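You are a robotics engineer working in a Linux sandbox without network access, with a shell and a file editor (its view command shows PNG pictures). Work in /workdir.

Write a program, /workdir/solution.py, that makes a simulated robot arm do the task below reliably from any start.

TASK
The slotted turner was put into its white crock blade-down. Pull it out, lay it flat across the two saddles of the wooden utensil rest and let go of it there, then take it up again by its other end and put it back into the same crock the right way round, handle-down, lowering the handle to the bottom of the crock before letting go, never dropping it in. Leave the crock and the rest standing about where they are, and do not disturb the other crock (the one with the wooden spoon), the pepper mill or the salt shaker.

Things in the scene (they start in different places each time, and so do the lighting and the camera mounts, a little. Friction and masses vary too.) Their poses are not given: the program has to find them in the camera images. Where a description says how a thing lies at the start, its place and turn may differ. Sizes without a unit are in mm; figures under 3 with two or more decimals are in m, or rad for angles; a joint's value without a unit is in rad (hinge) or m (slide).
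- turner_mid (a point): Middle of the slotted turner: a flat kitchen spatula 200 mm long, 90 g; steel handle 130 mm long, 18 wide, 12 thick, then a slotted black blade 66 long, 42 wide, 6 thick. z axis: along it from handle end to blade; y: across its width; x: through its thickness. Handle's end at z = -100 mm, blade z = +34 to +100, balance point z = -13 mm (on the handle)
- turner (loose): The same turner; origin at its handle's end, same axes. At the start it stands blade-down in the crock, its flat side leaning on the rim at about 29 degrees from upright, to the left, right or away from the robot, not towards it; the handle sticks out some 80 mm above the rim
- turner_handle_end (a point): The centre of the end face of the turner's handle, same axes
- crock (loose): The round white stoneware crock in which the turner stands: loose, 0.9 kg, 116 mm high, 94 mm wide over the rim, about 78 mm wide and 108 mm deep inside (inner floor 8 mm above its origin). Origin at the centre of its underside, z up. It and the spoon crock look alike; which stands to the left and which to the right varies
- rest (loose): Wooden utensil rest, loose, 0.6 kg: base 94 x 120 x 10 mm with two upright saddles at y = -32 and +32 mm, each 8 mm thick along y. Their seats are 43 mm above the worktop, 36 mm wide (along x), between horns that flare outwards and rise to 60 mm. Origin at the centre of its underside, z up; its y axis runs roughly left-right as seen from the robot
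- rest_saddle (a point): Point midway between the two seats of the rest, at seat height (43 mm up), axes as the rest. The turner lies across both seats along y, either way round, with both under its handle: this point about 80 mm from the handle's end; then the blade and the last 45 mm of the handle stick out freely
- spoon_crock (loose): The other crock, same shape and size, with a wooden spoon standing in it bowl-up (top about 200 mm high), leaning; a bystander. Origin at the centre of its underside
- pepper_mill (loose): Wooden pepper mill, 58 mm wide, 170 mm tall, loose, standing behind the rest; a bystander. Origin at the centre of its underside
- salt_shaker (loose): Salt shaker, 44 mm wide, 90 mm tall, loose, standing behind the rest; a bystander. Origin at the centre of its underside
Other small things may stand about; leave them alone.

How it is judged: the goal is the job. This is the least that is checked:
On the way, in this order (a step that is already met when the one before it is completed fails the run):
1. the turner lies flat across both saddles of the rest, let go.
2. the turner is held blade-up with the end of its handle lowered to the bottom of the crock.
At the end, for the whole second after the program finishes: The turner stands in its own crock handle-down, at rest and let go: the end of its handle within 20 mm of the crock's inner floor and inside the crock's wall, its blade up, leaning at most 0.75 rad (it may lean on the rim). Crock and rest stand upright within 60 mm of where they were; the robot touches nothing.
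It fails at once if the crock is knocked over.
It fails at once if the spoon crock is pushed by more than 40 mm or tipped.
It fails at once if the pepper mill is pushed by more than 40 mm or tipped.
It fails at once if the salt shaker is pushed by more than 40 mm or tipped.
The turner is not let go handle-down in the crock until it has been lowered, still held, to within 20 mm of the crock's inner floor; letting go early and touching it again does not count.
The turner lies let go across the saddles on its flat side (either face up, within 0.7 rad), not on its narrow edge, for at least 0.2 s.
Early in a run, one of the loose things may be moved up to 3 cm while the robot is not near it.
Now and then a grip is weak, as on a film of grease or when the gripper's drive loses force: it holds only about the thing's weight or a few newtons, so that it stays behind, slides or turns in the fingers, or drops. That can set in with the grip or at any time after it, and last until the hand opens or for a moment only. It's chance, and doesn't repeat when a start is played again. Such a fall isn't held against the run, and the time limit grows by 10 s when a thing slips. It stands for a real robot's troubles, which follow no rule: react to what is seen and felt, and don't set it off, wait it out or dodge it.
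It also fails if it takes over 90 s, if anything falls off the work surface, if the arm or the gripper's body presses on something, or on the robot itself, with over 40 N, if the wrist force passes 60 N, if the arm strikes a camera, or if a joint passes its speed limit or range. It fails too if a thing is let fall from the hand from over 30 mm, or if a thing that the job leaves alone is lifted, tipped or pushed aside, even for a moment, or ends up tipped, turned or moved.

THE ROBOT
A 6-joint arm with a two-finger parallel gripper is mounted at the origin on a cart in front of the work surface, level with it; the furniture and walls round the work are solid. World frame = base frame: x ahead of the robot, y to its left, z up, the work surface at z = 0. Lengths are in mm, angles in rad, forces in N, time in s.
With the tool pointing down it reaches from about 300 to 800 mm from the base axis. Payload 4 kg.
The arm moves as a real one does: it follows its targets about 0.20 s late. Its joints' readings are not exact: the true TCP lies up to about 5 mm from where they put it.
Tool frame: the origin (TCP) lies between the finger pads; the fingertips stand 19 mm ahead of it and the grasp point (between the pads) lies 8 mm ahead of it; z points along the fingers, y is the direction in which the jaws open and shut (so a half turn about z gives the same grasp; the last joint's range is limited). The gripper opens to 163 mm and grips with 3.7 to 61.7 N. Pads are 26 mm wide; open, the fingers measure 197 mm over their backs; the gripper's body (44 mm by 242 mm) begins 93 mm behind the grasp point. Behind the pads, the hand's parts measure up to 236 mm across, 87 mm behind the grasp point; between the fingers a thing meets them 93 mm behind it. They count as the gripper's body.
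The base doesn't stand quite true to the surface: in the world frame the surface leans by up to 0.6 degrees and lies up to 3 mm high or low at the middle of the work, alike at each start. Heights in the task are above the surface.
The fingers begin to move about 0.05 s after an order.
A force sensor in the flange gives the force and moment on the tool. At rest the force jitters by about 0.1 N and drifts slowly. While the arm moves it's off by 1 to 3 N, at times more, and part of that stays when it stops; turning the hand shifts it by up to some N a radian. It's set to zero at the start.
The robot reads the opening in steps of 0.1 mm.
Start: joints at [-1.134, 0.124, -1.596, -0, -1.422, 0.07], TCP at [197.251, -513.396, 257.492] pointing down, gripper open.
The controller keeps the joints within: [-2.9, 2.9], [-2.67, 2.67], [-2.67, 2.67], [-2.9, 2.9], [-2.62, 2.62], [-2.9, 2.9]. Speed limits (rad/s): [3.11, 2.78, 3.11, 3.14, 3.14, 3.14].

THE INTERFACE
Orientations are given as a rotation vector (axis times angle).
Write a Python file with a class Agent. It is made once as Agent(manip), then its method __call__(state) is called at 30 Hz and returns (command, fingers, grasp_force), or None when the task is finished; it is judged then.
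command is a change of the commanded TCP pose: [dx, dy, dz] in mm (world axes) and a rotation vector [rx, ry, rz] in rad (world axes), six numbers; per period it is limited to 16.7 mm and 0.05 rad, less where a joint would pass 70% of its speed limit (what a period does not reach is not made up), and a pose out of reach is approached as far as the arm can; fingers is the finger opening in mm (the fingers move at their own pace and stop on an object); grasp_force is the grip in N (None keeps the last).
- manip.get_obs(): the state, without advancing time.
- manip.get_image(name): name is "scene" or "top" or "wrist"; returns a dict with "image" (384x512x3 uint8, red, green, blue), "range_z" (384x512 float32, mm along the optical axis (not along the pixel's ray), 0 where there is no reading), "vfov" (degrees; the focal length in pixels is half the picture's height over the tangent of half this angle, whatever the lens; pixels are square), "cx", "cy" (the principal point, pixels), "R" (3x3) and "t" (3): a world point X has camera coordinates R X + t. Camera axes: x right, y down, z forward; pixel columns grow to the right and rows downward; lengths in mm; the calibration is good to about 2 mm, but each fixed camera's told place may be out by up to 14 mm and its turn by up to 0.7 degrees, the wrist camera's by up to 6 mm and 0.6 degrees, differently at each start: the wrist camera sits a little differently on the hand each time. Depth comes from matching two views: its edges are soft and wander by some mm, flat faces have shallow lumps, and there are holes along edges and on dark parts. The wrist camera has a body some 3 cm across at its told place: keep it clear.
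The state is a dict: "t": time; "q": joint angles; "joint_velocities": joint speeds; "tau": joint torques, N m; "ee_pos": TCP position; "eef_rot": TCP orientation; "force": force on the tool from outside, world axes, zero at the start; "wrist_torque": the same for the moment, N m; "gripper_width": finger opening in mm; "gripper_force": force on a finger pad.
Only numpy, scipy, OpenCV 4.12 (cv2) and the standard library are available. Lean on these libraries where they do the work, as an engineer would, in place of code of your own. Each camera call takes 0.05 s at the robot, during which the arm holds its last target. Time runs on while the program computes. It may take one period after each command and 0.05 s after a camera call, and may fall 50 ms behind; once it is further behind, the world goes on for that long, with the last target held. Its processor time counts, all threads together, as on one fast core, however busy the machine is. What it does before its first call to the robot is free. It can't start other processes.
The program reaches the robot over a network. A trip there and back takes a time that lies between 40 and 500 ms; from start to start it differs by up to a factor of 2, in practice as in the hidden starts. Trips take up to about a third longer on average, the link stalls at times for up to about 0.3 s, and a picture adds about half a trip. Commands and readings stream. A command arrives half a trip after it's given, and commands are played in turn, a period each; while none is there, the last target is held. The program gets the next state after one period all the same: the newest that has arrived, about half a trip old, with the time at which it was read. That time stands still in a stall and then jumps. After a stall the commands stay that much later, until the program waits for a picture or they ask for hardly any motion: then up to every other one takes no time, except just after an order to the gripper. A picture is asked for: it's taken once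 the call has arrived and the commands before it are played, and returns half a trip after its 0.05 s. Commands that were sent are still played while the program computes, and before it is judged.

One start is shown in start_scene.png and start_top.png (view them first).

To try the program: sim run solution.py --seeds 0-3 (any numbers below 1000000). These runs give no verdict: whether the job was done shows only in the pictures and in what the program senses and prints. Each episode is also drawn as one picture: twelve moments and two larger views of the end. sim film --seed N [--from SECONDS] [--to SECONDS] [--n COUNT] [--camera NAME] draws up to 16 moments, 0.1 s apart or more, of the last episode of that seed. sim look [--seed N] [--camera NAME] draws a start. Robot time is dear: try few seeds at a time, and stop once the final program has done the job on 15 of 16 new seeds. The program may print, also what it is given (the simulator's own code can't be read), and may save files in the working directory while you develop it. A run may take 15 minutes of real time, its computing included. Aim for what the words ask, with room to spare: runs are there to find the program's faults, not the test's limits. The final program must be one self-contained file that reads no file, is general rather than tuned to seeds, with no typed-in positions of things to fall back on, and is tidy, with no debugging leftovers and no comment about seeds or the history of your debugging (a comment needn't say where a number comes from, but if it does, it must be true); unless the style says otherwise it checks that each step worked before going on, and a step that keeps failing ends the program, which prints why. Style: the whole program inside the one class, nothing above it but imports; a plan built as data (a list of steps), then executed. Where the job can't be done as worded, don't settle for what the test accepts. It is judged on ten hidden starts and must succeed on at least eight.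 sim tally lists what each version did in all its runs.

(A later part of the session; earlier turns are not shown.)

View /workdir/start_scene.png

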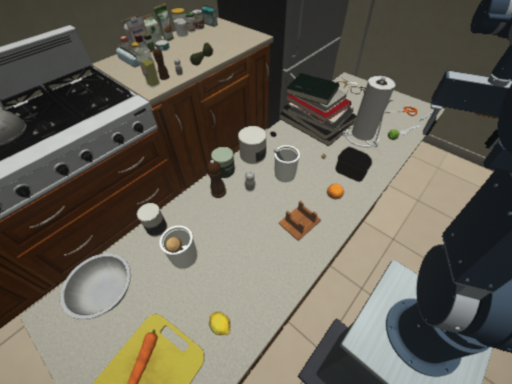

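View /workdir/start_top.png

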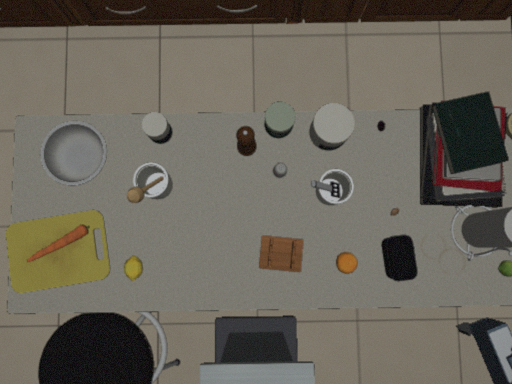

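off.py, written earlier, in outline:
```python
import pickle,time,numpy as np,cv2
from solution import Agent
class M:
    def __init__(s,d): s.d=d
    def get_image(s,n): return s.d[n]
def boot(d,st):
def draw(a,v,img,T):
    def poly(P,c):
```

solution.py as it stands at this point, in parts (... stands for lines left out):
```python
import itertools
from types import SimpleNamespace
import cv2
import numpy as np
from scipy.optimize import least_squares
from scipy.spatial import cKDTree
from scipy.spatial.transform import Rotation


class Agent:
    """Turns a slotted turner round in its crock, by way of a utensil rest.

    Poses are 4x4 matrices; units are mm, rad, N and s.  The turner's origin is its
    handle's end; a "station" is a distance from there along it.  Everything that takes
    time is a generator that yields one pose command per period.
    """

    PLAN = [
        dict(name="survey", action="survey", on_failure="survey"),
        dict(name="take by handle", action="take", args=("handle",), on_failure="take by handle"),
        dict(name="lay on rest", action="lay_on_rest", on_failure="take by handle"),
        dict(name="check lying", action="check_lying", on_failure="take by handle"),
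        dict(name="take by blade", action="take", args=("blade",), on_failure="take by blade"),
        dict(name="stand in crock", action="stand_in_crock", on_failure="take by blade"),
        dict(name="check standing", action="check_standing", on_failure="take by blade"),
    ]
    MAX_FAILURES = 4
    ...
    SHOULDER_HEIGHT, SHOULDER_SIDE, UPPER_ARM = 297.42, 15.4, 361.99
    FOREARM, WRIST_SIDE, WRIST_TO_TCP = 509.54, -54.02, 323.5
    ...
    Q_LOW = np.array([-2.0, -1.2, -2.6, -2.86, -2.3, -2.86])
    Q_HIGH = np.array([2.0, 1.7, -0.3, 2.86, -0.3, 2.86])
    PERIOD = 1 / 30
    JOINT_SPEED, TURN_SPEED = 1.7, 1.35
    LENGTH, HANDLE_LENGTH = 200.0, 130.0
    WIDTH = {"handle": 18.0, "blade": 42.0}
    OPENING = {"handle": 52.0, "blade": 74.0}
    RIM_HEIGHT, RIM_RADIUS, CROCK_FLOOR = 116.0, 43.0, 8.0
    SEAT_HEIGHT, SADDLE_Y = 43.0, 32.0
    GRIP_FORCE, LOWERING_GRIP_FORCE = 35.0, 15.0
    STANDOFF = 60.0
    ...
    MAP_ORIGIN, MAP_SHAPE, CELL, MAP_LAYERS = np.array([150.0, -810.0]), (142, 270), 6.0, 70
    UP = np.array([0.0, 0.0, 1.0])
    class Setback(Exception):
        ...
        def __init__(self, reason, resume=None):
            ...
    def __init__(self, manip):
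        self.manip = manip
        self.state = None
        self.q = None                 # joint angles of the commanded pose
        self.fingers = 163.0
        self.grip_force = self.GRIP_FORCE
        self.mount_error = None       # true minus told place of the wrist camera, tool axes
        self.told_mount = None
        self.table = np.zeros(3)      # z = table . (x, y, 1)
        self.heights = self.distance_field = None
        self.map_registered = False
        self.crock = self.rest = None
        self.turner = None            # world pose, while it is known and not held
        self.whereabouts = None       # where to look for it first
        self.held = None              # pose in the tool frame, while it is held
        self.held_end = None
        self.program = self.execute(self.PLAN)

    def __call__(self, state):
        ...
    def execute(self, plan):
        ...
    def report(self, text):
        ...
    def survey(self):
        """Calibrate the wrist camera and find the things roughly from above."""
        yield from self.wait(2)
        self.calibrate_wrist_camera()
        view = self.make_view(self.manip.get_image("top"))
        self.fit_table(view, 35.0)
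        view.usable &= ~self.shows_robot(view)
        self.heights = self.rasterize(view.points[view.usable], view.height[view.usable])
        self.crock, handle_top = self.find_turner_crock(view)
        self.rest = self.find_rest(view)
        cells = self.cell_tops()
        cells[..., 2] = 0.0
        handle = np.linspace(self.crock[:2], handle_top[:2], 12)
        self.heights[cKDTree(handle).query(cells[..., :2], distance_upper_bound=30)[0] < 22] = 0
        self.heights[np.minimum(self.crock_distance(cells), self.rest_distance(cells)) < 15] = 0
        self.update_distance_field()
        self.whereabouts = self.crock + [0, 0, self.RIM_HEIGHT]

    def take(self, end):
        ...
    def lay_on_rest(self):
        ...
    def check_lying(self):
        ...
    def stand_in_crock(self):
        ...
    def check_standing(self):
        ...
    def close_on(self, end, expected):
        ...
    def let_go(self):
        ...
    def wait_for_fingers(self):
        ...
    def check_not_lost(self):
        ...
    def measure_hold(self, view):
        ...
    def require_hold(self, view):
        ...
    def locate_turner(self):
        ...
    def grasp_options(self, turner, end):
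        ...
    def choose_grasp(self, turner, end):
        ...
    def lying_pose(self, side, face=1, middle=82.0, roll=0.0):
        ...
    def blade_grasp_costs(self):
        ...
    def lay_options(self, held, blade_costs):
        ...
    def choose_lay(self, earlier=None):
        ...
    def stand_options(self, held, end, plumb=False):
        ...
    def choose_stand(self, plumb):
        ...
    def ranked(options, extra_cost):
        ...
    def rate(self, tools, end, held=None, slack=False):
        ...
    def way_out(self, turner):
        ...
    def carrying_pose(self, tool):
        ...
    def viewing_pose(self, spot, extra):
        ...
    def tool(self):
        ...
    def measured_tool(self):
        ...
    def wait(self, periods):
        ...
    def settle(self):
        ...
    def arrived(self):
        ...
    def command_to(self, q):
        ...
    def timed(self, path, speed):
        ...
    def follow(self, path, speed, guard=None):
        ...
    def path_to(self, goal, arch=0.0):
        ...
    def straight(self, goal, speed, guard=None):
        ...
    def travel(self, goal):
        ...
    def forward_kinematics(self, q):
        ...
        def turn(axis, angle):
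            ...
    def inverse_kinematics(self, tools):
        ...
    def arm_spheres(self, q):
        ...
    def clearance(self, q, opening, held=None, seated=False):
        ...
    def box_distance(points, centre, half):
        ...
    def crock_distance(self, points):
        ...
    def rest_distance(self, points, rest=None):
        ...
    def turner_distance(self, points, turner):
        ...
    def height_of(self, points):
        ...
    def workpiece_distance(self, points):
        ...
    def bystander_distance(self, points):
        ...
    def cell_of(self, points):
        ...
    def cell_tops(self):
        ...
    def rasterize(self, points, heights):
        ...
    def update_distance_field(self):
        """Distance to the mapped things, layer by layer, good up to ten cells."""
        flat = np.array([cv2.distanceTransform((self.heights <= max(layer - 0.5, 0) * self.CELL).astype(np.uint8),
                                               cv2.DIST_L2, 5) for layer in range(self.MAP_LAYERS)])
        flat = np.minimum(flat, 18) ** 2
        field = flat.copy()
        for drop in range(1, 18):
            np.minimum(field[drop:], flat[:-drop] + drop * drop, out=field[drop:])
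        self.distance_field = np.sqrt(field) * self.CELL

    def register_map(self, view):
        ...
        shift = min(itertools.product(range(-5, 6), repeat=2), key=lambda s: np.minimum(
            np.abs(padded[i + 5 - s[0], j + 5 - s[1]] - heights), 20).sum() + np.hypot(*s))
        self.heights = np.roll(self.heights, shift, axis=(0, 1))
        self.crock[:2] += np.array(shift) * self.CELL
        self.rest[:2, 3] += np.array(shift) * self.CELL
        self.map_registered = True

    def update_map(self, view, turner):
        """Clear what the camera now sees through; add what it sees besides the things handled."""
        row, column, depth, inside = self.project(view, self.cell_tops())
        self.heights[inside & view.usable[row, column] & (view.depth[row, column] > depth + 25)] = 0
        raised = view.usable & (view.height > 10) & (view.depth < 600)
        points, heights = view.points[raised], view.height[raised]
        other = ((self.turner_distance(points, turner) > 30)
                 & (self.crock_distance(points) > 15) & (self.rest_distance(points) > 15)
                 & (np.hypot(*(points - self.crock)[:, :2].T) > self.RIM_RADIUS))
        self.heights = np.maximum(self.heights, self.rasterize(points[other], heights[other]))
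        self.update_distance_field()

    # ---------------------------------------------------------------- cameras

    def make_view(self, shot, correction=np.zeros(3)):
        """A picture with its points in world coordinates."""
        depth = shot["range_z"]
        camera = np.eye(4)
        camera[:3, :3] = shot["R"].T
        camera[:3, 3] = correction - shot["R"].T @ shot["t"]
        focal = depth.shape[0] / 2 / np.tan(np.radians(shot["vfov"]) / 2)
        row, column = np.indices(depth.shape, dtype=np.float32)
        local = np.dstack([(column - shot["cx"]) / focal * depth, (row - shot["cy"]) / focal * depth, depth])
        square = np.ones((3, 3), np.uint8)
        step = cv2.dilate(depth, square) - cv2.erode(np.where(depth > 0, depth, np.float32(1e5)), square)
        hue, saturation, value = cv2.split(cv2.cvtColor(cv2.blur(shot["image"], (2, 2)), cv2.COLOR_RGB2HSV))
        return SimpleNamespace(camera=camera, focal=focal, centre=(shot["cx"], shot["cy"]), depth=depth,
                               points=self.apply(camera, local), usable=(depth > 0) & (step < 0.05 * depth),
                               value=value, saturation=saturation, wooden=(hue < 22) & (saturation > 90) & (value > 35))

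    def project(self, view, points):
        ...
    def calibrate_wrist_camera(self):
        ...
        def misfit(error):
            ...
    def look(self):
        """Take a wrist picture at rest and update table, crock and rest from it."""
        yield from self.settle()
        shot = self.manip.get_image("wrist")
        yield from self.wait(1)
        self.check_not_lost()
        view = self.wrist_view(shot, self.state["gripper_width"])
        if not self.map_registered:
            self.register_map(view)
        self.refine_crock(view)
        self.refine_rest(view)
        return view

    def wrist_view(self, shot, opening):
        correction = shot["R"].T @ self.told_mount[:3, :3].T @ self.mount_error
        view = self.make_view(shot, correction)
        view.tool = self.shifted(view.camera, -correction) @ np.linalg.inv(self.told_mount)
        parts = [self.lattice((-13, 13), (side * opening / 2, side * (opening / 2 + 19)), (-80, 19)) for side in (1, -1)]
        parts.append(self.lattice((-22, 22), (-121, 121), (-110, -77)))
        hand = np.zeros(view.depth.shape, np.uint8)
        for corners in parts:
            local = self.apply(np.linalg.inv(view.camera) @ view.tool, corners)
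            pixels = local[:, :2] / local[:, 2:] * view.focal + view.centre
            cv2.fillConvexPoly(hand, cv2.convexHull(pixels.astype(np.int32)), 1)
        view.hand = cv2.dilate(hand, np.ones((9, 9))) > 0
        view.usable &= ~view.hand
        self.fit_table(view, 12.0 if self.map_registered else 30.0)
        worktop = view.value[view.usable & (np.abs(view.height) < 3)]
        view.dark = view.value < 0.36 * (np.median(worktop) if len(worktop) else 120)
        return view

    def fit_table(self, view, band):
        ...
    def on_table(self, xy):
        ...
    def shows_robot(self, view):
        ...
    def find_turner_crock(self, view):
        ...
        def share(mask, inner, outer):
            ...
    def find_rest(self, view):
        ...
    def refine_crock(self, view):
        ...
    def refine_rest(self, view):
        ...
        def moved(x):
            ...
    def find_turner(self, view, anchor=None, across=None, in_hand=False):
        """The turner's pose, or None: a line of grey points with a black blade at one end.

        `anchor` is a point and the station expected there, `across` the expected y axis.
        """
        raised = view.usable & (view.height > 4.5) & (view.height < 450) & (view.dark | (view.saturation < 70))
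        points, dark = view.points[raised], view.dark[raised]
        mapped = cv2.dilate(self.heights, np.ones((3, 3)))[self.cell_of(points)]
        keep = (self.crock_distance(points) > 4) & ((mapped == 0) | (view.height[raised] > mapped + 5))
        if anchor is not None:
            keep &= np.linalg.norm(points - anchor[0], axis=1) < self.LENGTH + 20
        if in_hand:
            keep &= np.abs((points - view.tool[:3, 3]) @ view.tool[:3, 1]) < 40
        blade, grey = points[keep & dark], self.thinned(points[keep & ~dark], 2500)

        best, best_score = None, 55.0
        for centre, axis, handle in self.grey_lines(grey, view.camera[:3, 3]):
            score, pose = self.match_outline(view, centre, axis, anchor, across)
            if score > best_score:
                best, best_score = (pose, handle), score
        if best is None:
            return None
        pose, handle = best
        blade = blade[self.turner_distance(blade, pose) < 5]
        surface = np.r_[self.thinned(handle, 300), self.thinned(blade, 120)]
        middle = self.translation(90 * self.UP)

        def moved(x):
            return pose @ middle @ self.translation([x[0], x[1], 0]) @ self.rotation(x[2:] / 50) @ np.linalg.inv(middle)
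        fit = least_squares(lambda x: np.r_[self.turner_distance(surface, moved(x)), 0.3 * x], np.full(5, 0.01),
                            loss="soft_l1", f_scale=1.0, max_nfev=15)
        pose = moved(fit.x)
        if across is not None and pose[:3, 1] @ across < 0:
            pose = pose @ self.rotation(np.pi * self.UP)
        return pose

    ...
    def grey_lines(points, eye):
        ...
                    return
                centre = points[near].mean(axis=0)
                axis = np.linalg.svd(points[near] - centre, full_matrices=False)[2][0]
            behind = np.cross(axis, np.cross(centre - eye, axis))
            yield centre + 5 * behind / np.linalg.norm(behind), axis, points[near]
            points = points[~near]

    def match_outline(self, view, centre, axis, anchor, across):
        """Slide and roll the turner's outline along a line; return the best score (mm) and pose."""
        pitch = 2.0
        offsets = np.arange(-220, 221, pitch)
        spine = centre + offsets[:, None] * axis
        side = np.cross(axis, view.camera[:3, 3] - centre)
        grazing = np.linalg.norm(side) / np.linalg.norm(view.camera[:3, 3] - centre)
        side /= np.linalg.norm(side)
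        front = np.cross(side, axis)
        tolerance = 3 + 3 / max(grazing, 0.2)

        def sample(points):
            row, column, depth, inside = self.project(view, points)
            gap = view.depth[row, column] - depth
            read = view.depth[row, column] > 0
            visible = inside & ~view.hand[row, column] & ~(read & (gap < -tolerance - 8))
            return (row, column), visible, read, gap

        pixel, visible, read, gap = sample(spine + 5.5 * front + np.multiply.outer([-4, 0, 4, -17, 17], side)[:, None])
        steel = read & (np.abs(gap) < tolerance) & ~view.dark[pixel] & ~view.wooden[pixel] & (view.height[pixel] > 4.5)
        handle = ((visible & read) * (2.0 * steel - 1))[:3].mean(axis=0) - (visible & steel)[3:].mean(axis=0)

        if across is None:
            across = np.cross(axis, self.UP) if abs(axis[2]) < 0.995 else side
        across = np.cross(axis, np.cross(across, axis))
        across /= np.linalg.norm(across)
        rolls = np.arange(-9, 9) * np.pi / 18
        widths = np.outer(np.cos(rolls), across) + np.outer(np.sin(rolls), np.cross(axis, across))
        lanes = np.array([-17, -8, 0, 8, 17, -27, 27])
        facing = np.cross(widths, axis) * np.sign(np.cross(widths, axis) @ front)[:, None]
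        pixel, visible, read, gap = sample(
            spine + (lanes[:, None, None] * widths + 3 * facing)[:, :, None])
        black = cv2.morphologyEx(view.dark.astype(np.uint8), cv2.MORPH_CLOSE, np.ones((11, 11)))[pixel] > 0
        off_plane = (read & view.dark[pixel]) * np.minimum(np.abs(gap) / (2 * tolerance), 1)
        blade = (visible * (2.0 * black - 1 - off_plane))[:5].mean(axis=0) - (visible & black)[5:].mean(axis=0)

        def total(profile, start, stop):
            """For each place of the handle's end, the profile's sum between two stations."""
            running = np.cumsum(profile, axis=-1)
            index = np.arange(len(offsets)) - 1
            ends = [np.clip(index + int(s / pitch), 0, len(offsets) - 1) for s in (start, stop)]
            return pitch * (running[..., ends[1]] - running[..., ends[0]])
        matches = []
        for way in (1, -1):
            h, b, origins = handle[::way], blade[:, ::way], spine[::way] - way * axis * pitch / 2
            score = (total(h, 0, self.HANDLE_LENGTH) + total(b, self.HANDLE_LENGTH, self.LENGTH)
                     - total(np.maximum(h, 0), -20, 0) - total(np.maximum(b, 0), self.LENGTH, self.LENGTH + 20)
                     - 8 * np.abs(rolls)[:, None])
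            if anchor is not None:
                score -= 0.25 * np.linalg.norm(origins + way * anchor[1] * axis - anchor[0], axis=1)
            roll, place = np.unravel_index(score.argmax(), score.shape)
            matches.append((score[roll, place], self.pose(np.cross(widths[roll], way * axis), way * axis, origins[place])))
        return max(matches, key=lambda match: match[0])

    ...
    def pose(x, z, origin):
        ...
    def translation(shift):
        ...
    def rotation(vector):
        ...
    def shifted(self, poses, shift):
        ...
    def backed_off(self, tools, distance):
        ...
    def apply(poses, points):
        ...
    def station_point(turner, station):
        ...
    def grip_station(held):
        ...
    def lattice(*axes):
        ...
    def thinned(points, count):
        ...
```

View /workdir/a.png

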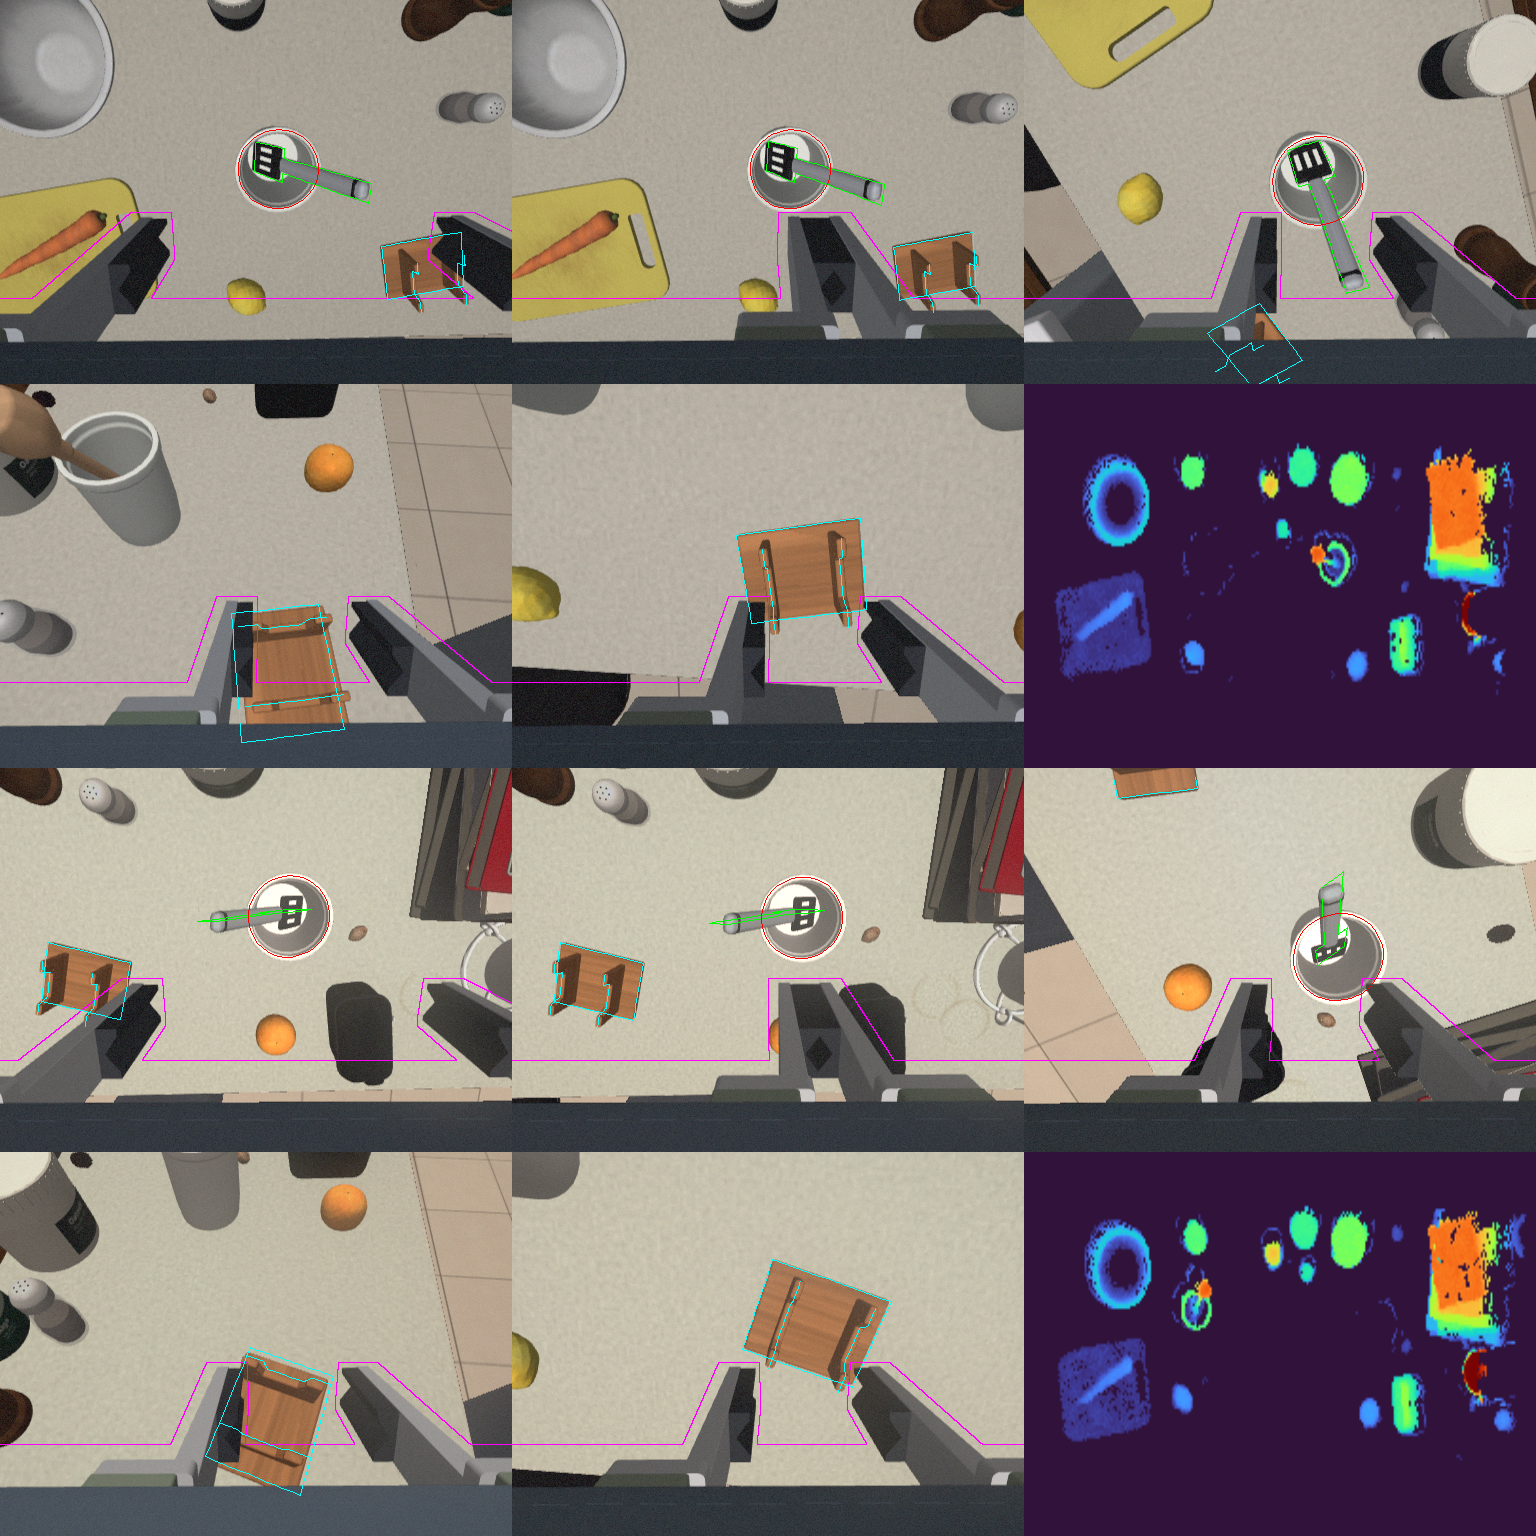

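```bash
cd /workdir; python3 -c "
import pickle,numpy as np,cv2
for f,(r,c) in (('621324',(160,250)),('594222',(143,270))):
  log,im=pickle.load(open(f'data/p{f}.pkl','rb')); d=im[2]; V=d['image'].max(-1)
  print(V[r-16:r+18:2,c:c+50:2]); print('pad',np.median(V[250:270,135:150]),np.median(V[245:265,460:480]),'body',np.median(V[350:380]),'table',np.median(V[50:100,180:300]))
for i in range(6):
  d=pickle.load(open(f'data/s{i}.pkl','rb')); V=d['wrist']['image'].max(-1); print(np.median(V[250:270,135:150]),np.median(V[245:265,460:480]),np.median(V[350:380]),np.median(V[50:140,20:180]),np.median(V[190:215,20:80]))
"
```

```text
[[104 114  22  23  17  17  26  23  24  38  90 117 139 156 154 157 157 158
  157 157 156 152 115  80  77]
 [106 157  11  10  26  24  40  16  28  28  26  23  20  20  88 120 154 155
  156 154 156 156 153  86  82]
 [159 159  28  16  13  60 158 142 123  93  25  21  21  25  25  26  90 155
  156 155 157 156 154 111  82]
 [157 157  20  22  19  47 139 158 156 157 156  24  17  26  24  21 108 155
  156 156 156 155 155 144  84]
 [160 159  21  26  28  26  17  44 116 139 156  22  21  18  16  23 123 154
  155 154 154 154 155 152  84]
 [157 155  13  27  17  30  19  13  20  28  41  25  18  26  24  20 142 157
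  156 154 154 155 154 156  88]
 [157 118  22  21  32 106 120  47  20  23  19  14  15  24  33  29 153 157
  152 156 154 153 151 153  87]
 [157 118  24  25  26 141 158 157 140 119  90  28  22  27  19  19  73  91
  102 125 140 153 153 153  87]
 [159 105  19  23  27  40  94 139 157 155 154  21  27  23  22  59  87  86
   80  74  71  76 117 138  89]
 [157  85  18  22  20  21  19  24  39  90 114  26  16  19  17  97  92  90
   87  88  87  85  78  71  67]
 [157  57  14  29  25  93  24  17  29  24  22  21  19  26  26 100  94  96
   93  91  90  90  89  85  79]
 [150  49  19  31  27 156 156 121  90  26  24  21  20  19  17  93  97  93
   93  94  93  93  92  92  92]
 [ 93  44  21  21  29 114 140 157 156 141  75  11  27  26  20  90  91  93
   94  98  91  96  97  91  92]
 [ 65  99  67  24  14  24  22  59 116 156  50  27  25  30  23  93  91  93
   94  95  95  93  98  96  96]
 [ 62  67 146 125  94  10  25  26  11  16  37  25  17  17  25  77 126  94
   86  90  91  91  92  93  95]
 [ 64  62  70 145 156 140 117  45  12  11  24  27  24  20  27 104 155 155
  128  95  89  91  88  89  94]
 [ 65  64  66  67 125 153 156 156 119  64  27  30  25  34  28 121 153 157
  126  83  79  79  80  86  90]]
pad 20.5 23.0 body 35.0 table 119.0
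[[199 199 200 198 196 199 161 162 152 152 153 147 148 148 147 147 153  85
   84  88  85  84  86  88 105]
 [197 197 198 198 198 174  62  62  56  60  57  60  62  61  59  59  65 123
   84  85  85  87  84  85  86]
 [198 197 196 199 197 114  62  63  61  59  59  55  60  69  57  58  71 189
   86  84  86  85  86  86  84]
 [198 196 199 199 197  79  58  63  57  65 180 199 199  96  63  55  83 196
   86  84  82  84  85  83  81]
 [196 197 195 195 197  70  64  60  58  68 196 198 195  78  61  59  86 194
  125  88  82  83  83  84  83]
 [198 199 197 178 180  56  63  62  58  62  89  68  68  60  55  56 120 197
  165  88  82  83  85  87  85]
 [105 108  97  99 102  91  60  57  59  60  61  57  62  58  59  59 157 197
  162  88  84  81  87  86  87]
 [107 110 111 110 106 107  60  59  58  60  93 123 152  56  61  57 178 197
  166  87  86  87  82  82  83]
 [107 111 108 106 106 111  69  60  59 157 199 200 194  61  63  60 196 198
  165  88  84  87  81  83  85]
 [107 106 110 106 106 107  66  58  60 179 165 150 144  54  58  54 196 197
  118  86  84  84  85  85  86]
 [107 107 107 106 109 105  58  59  57  57  57  59  58  57  59  63 194 196
   89  88  82  90  82  86  84]
 [108 107 104 108 105 102  57  57  57  57  55  58  53  59  54  64 197 188
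   89  88  84  86  85  84  84]
 [106 104 105 100  96  93  51  55  58 155 166 167 131  58  58  70 196 123
   91  86  84  86  86  87  85]
 [ 92  94 118 136 115  57  58  52  65 196 195 194  94  60  57  88 190  89
   85  87  83  85  85  85  86]
 [168 198 197 197  98  59  55  59  60 144  88  55  60  53  55 102 113  90
   86  88  86  84  87  86  86]
 [198 196 199 196  75  60  59  59  58  56  55  57  55  58 120 107  95  89
   86  87  86  87  85  88  87]
 [195 196 196 195  54  55  50  58  56  56  93 154 166 195 145  95  89  89
   88  86  87  83  85  87  85]]
pad 27.0 38.0 body 46.0 table 145.0
27.0 27.0 45.0 171.0 27.0
25.0 27.0 43.0 146.0 24.0
26.0 39.0 52.0 158.0 24.0
23.0 27.0 38.0 154.0 24.0
34.0 31.0 46.0 170.0 27.0
29.0 25.0 48.0 171.0 28.0
```

```bash
cd /workdir; python3 - <<'E'
import re
s=open('solution.py').read()
def rep(a,b,n=1):
    global s
    assert s.count(a)>=1,a
    s=s.replace(a,b)
# no registration; an overview from the wrist instead
s=re.sub(r'    def register_map.*?(?=    def update_map)','',s,flags=re.S)
rep("        self.map_registered = False\n","")
rep("""        if not self.map_registered:
            self.register_map(view)
""","")
rep("self.fit_table(view, 12.0 if self.map_registered else 30.0)","self.fit_table(view, 15.0)")
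rep('''dict(name="survey", action="survey", on_failure="survey"),''','''dict(name="survey", action="survey", on_failure="survey"),
        dict(name="closer survey", action="closer_survey", on_failure="closer survey"),''')
rep('''        self.whereabouts = self.crock + [0, 0, self.RIM_HEIGHT]
''','''
    def closer_survey(self):
        """Correct the map round the rest with the wrist camera, which is the more exact."""
        self.fingers = self.OPENING["blade"] + 50
        yield from self.travel(self.viewing_pose(self.rest[:3, 3] + [110, 0, 0], 130.0))
        view = yield from self.look()
        self.update_map(view, None)
        self.whereabouts = self.crock + self.RIM_HEIGHT * self.UP
''')
s=re.sub(r'    def update_map.*?(?=    # -----)','''    def update_map(self, view, turner):
        """Clear what the camera now sees through; add what it sees besides the things handled.

        A turner of None is taken to stand in the crock.
        """
        inner = view.usable & (cv2.dilate(view.edge.astype(np.uint8), np.ones((3, 3))) == 0)
        row, column, depth, inside = self.project(view, self.cell_tops())
        self.heights[inside & inner[row, column] & (view.depth[row, column] > depth + 9)] = 0
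        raised = inner & (view.height > 10) & (view.depth < 600)
        points, heights = view.points[raised], view.height[raised]
        other = ((np.hypot(*(points - self.crock)[:, :2].T) > (105 if turner is None else 62))
                 & (self.rest_distance(points) > 15))
        if turner is not None:
            other &= self.turner_distance(points, turner) > 30
        self.heights = np.maximum(self.heights, self.rasterize(points[other], heights[other]))
        self.update_distance_field()

''',s,count=1,flags=re.S)
rep("good up to ten cells","good up to about 100 mm")
rep("""        hue, saturation, value =""","""        edge = step > 0.04 * cv2.dilate(depth, square)
        hue, saturation, value =""")
rep("usable=(depth > 0) & (step < 0.05 * depth),","edge=edge, usable=(depth > 0) & ~edge,")
rep("""        parts.append(self.lattice((-22, 22), (-121, 121), (-110, -77)))""","""        parts += [self.lattice((-20, 20), (side * opening / 2, side * (opening / 2 + 42)), (-100, -78)) for side in (1, -1)]
        parts.append(self.lattice((-22, 22), (-121, 121), (-115, -88)))""")
rep("view.dark = view.value < 0.36 *","view.dark = view.value < 0.3 *")
rep("""        blade, grey = points[keep & dark], self.thinned(points[keep & ~dark], 2500)
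""","""        grey = self.thinned(points[keep & ~dark], 2500)
""")
rep("""            score, pose = self.match_outline(view, centre, axis, anchor, across)
            if score > best_score:
                best, best_score = (pose, handle), score
""","""            # A highlight can make the blade more than half as bright as the handle.
            brightness = np.median(view.value[self.project(view, handle)[:2]])
            for share in (0.5, 0.72):
                black = view.value < share * brightness
                score, pose = self.match_outline(view, black, centre, axis, anchor, across)
                if score > best_score:
                    best, best_score = (pose, handle, black), score
""")
rep("""        pose, handle = best
""","""        pose, handle, black = best
        blade = points[keep & black[raised]]
""")
rep("def match_outline(self, view, centre,","def match_outline(self, view, dark, centre,")
rep("& ~view.dark[pixel] & ~view.wooden","& ~dark[pixel] & ~view.wooden")
rep("cv2.morphologyEx(view.dark.astype","cv2.morphologyEx(dark.astype")
rep("(read & view.dark[pixel])","(read & dark[pixel])")
rep("""        blade = (visible * (2.0 * black - 1 - off_plane))[:5].mean(axis=0) - (visible & black)[5:].mean(axis=0)""",
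"""        blade = ((visible * (2.0 * black - 1 - off_plane))[:5].mean(axis=0)
                 - (visible * (black - off_plane))[5:].mean(axis=0))""")
rep("- 8 * np.abs(rolls)","- 14 * np.abs(rolls)")
open('solution.py','w').write(s)
s=open('off.py').read()
s=re.sub(r'        if not a.map_reg.*\n','',s); open('off.py','w').write(s)
E
OMP_NUM_THREADS=1 OPENBLAS_NUM_THREADS=1 python3 off.py
cat > mkdev.py <<'E'
# builds dev.py = solution + recording (and optional fault injection)
import sys
extra=open(sys.argv[1]).read() if len(sys.argv)>1 else ''
s=open('solution.py').read().replace('class Agent:','class Base:')
s+='''

import pickle, copy
class Agent(Base):
    def __init__(s,m):
        super().__init__(m); s.log=[]; s.shots=[]; s.events=[]; s.key=None
        class W:
            def get_image(_,n):
                d=m.get_image(n)
                if n=='top': s.top=d
                s.last=d; return d
        s.manip=W()
    def report(s,t): super().report(t); s.events.append((s.state['t'],t))
    def find_turner(s,view,**k):
        T=super().find_turner(view,**k)
        s.shots.append(dict(t=s.state['t'],shot=s.last,w=s.state['gripper_width'],k=k,T=T,crock=s.crock.copy(),rest=s.rest.copy(),heights=s.heights.copy(),held=s.held,table=s.table.copy()))
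        return T
    def tweak(s,r): return r
    def __call__(s,st):
        try: r=super().__call__(st)
        except Exception:
            import traceback; print(traceback.format_exc()); r=None
        if r is not None: r=s.tweak(r)
        s.log.append((st,s.q.copy(),s.fingers,s.grip_force))
        if r is None or (st['t']>86 and len(s.log)%60==0) or len(s.log)%300==0:
            key='%d'%(abs(s.top['t'][1])*1000)
            pickle.dump(dict(log=s.log,shots=s.shots,events=s.events,top=s.top,mount=(s.told_mount,s.mount_error)),open('/workdir/data/r%s.pkl'%key,'wb'))
            if r is None: print('key',key)
        return r
'''+extra
open('dev.py','w').write(s)
E
cat > show.py <<'E'
import sys
from off import *
def load(k): return pickle.load(open(f'data/r{k}.pkl','rb'))
def restore(D,s):
    a=Agent(None); a.told_mount,a.mount_error=D['mount']; a.crock=s['crock']; a.rest=s['rest']; a.heights=s['heights']; a.table=s['table']
    return a,a.wrist_view(s['shot'],s['w'])
if __name__=='__main__':
  D=load(sys.argv[1]); ims=[]
  for s in D['shots']:
    a,v=restore(D,s); T=a.find_turner(v,**s['k']) if 'redo' in sys.argv else s['T']
    im=draw(a,v,s['shot']['image'],T); cv2.putText(im,'%.1f'%s['t'],(5,20),0,.7,(0,255,255),2); ims.append(im)
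    o=f"{s['t']:5.1f} w{s['w']:5.1f} crock{s['crock']} rest{s['rest'][:3,3]}"
    if T is not None:
        H=np.linalg.inv(v.tool)@T; o+=f" T{T[:3,3]} ax{T[:3,2]} y{T[:3,1]}"
        if s['held'] is not None: o+=f" | st{a.grip_station(H):.1f} at{a.station_point(H,a.grip_station(H))} ax{H[:3,2]} y{H[:3,1]}"
    print(o)
  while len(ims)%4: ims.append(ims[0]*0)
  cv2.imwrite('a.png',np.vstack([np.hstack(ims[i:i+4]) for i in range(0,len(ims),4)]))
E
cat > trace.py <<'E'
from show import *
D=load(sys.argv[1]); a=Agent(None); t0,t1=map(float,sys.argv[2:4]); k=int(sys.argv[4])
for st,q,f,g in D['log'][::k]:
    if t0<=st['t']<=t1: print('%.2f'%st['t'],st['ee_pos'],a.forward_kinematics(q[None])[0][0,:3,3]-st['ee_pos'],st['force'],f,g,'w%.1f gf%.1f'%(st['gripper_width'],st['gripper_force']),'dq%.3f v%.3f'%(abs(q-st['q']).max(),abs(st['joint_velocities']).max()))
E
python3 mkdev.py; sim run dev.py --seeds 0
```

```text
survey 0.3516527180000001 [621. 225.   0.] [438.05  -4.67   0.  ] [ 3.53 -2.51  3.12]
ik 9.636099695953249e-10 4.547473508864641e-13
0.07 0.12 [614.14 231.04  -0.67] [440.08  -5.13  -2.48] [0.98 0.2 ] (array([607.46, 156.91, 185.66]), array([ 0.03,  0.5 , -0.87]), array([-1.  ,  0.05, -0.  ]), array([-1.24, 25.39, 12.94]))
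    0.13 0.19 0.2 20.0 [[ 0.58  0.7  -1.22 -0.53 -1.65 -0.86]] [ 0.93 -0.    0.36]
0.07 0.09 [614.24 230.95  -0.66] [440.1   -5.25  -2.63] [0.98 0.2 ] (array([606.83, 156.89, 185.77]), array([ 0.04,  0.5 , -0.87]), array([-1.  ,  0.06, -0.01]), array([ 0.09, 25.49, 13.13]))
    0.13 0.21 0.2 20.0 [[ 0.58  0.7  -1.23 -0.53 -1.65 -0.85]] [ 0.93 -0.    0.36]
0.04 0.11 [612.11 231.48  -0.8 ] [440.1   -5.25  -2.63] [0.98 0.2 ] (array([609.65, 157.21, 185.36]), array([ 0.02,  0.49, -0.87]), array([-1.  ,  0.08,  0.02]), array([ 2.32, 24.03, 12.05]))
    0.1 0.21 0.2 20.0 [[ 0.58  0.73 -1.18 -0.52 -1.69 -0.86]] [ 0.93 -0.    0.36]
0.05 0.07 [612.11 231.48  -0.8 ] [435.53  -5.33  -0.16] [0.98 0.21] None
0.06 0.02 [612.11 231.48  -0.8 ] [435.77  -4.61  -0.81] [0.98 0.21] None
survey 0.30027782999999975 [ 597. -279.    0.] [490.5   16.06   0.  ] [2.54 3.44 1.97]
ik 1.5763468308449546e-10 4.547473508864641e-13
0.09 0.11 [ 607.   -290.95   -0.18] [498.74  -1.74  -0.13] [-0.97  0.25] (array([ 610.61, -219.13,  185.07]), array([-0.04, -0.49, -0.87]), array([-1.  ,  0.07,  0.  ]), array([ -3.4 , -25.99,  10.93]))
    0.11 0.18 0.0 20.0 [[-0.54  0.67 -1.12  0.47 -1.61  1.06]] [0.87 0.   0.5 ]
0.05 0.07 [ 607.02 -291.03   -0.16] [498.82  -1.9   -0.04] [-0.97  0.26] (array([ 610.27, -219.01,  185.02]), array([-0.03, -0.49, -0.87]), array([-1.  ,  0.08, -0.01]), array([ -3.46, -26.01,  10.98]))
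    0.07 0.12 0.0 20.0 [[-0.54  0.66 -1.14  0.48 -1.6   1.06]] [0.87 0.   0.5 ]
0.03 0.07 [ 606.   -290.19   -0.2 ] [498.82  -1.9   -0.04] [-0.97  0.26] (array([ 614.75, -215.56,  191.25]), array([-0.07, -0.48, -0.87]), array([-1.  ,  0.09,  0.04]), array([ -6.12, -22.32,  17.15]))
    0.07 0.14 0.0 20.0 [[-0.53  0.68 -1.08  0.47 -1.64  1.11]] [0.87 0.   0.5 ]
0.05 0.03 [ 606.   -290.19   -0.2 ] [503.42   0.74   0.21] [-0.96  0.26] None
0.05 0.02 [ 606.   -290.19   -0.2 ] [504.81   0.88  -0.24] [-0.97  0.26] None
seed 0: ran (42.74 s, 0.99 s of it while the program computed)
  peaks (forces smoothed over 0.04 s; joint_speed as a share of its limit): {'wrist_N': 8.1, 'joint_speed': 0.54}
  printed:
    [  0.0 s] 'survey' done
    [  3.3 s] 'closer survey' done
    [ 12.0 s] 'take by handle' done
    [ 19.3 s] 'lay on rest' done
    [ 22.1 s] 'check lying' done
    [ 29.6 s] 'take by blade' done
    [ 37.9 s] 'stand in crock' done
    [ 41.3 s] 'check standing' done
    key 634527
seed 0 drawn, picture: /workdir/pics/film_9_0.png
1 run
```

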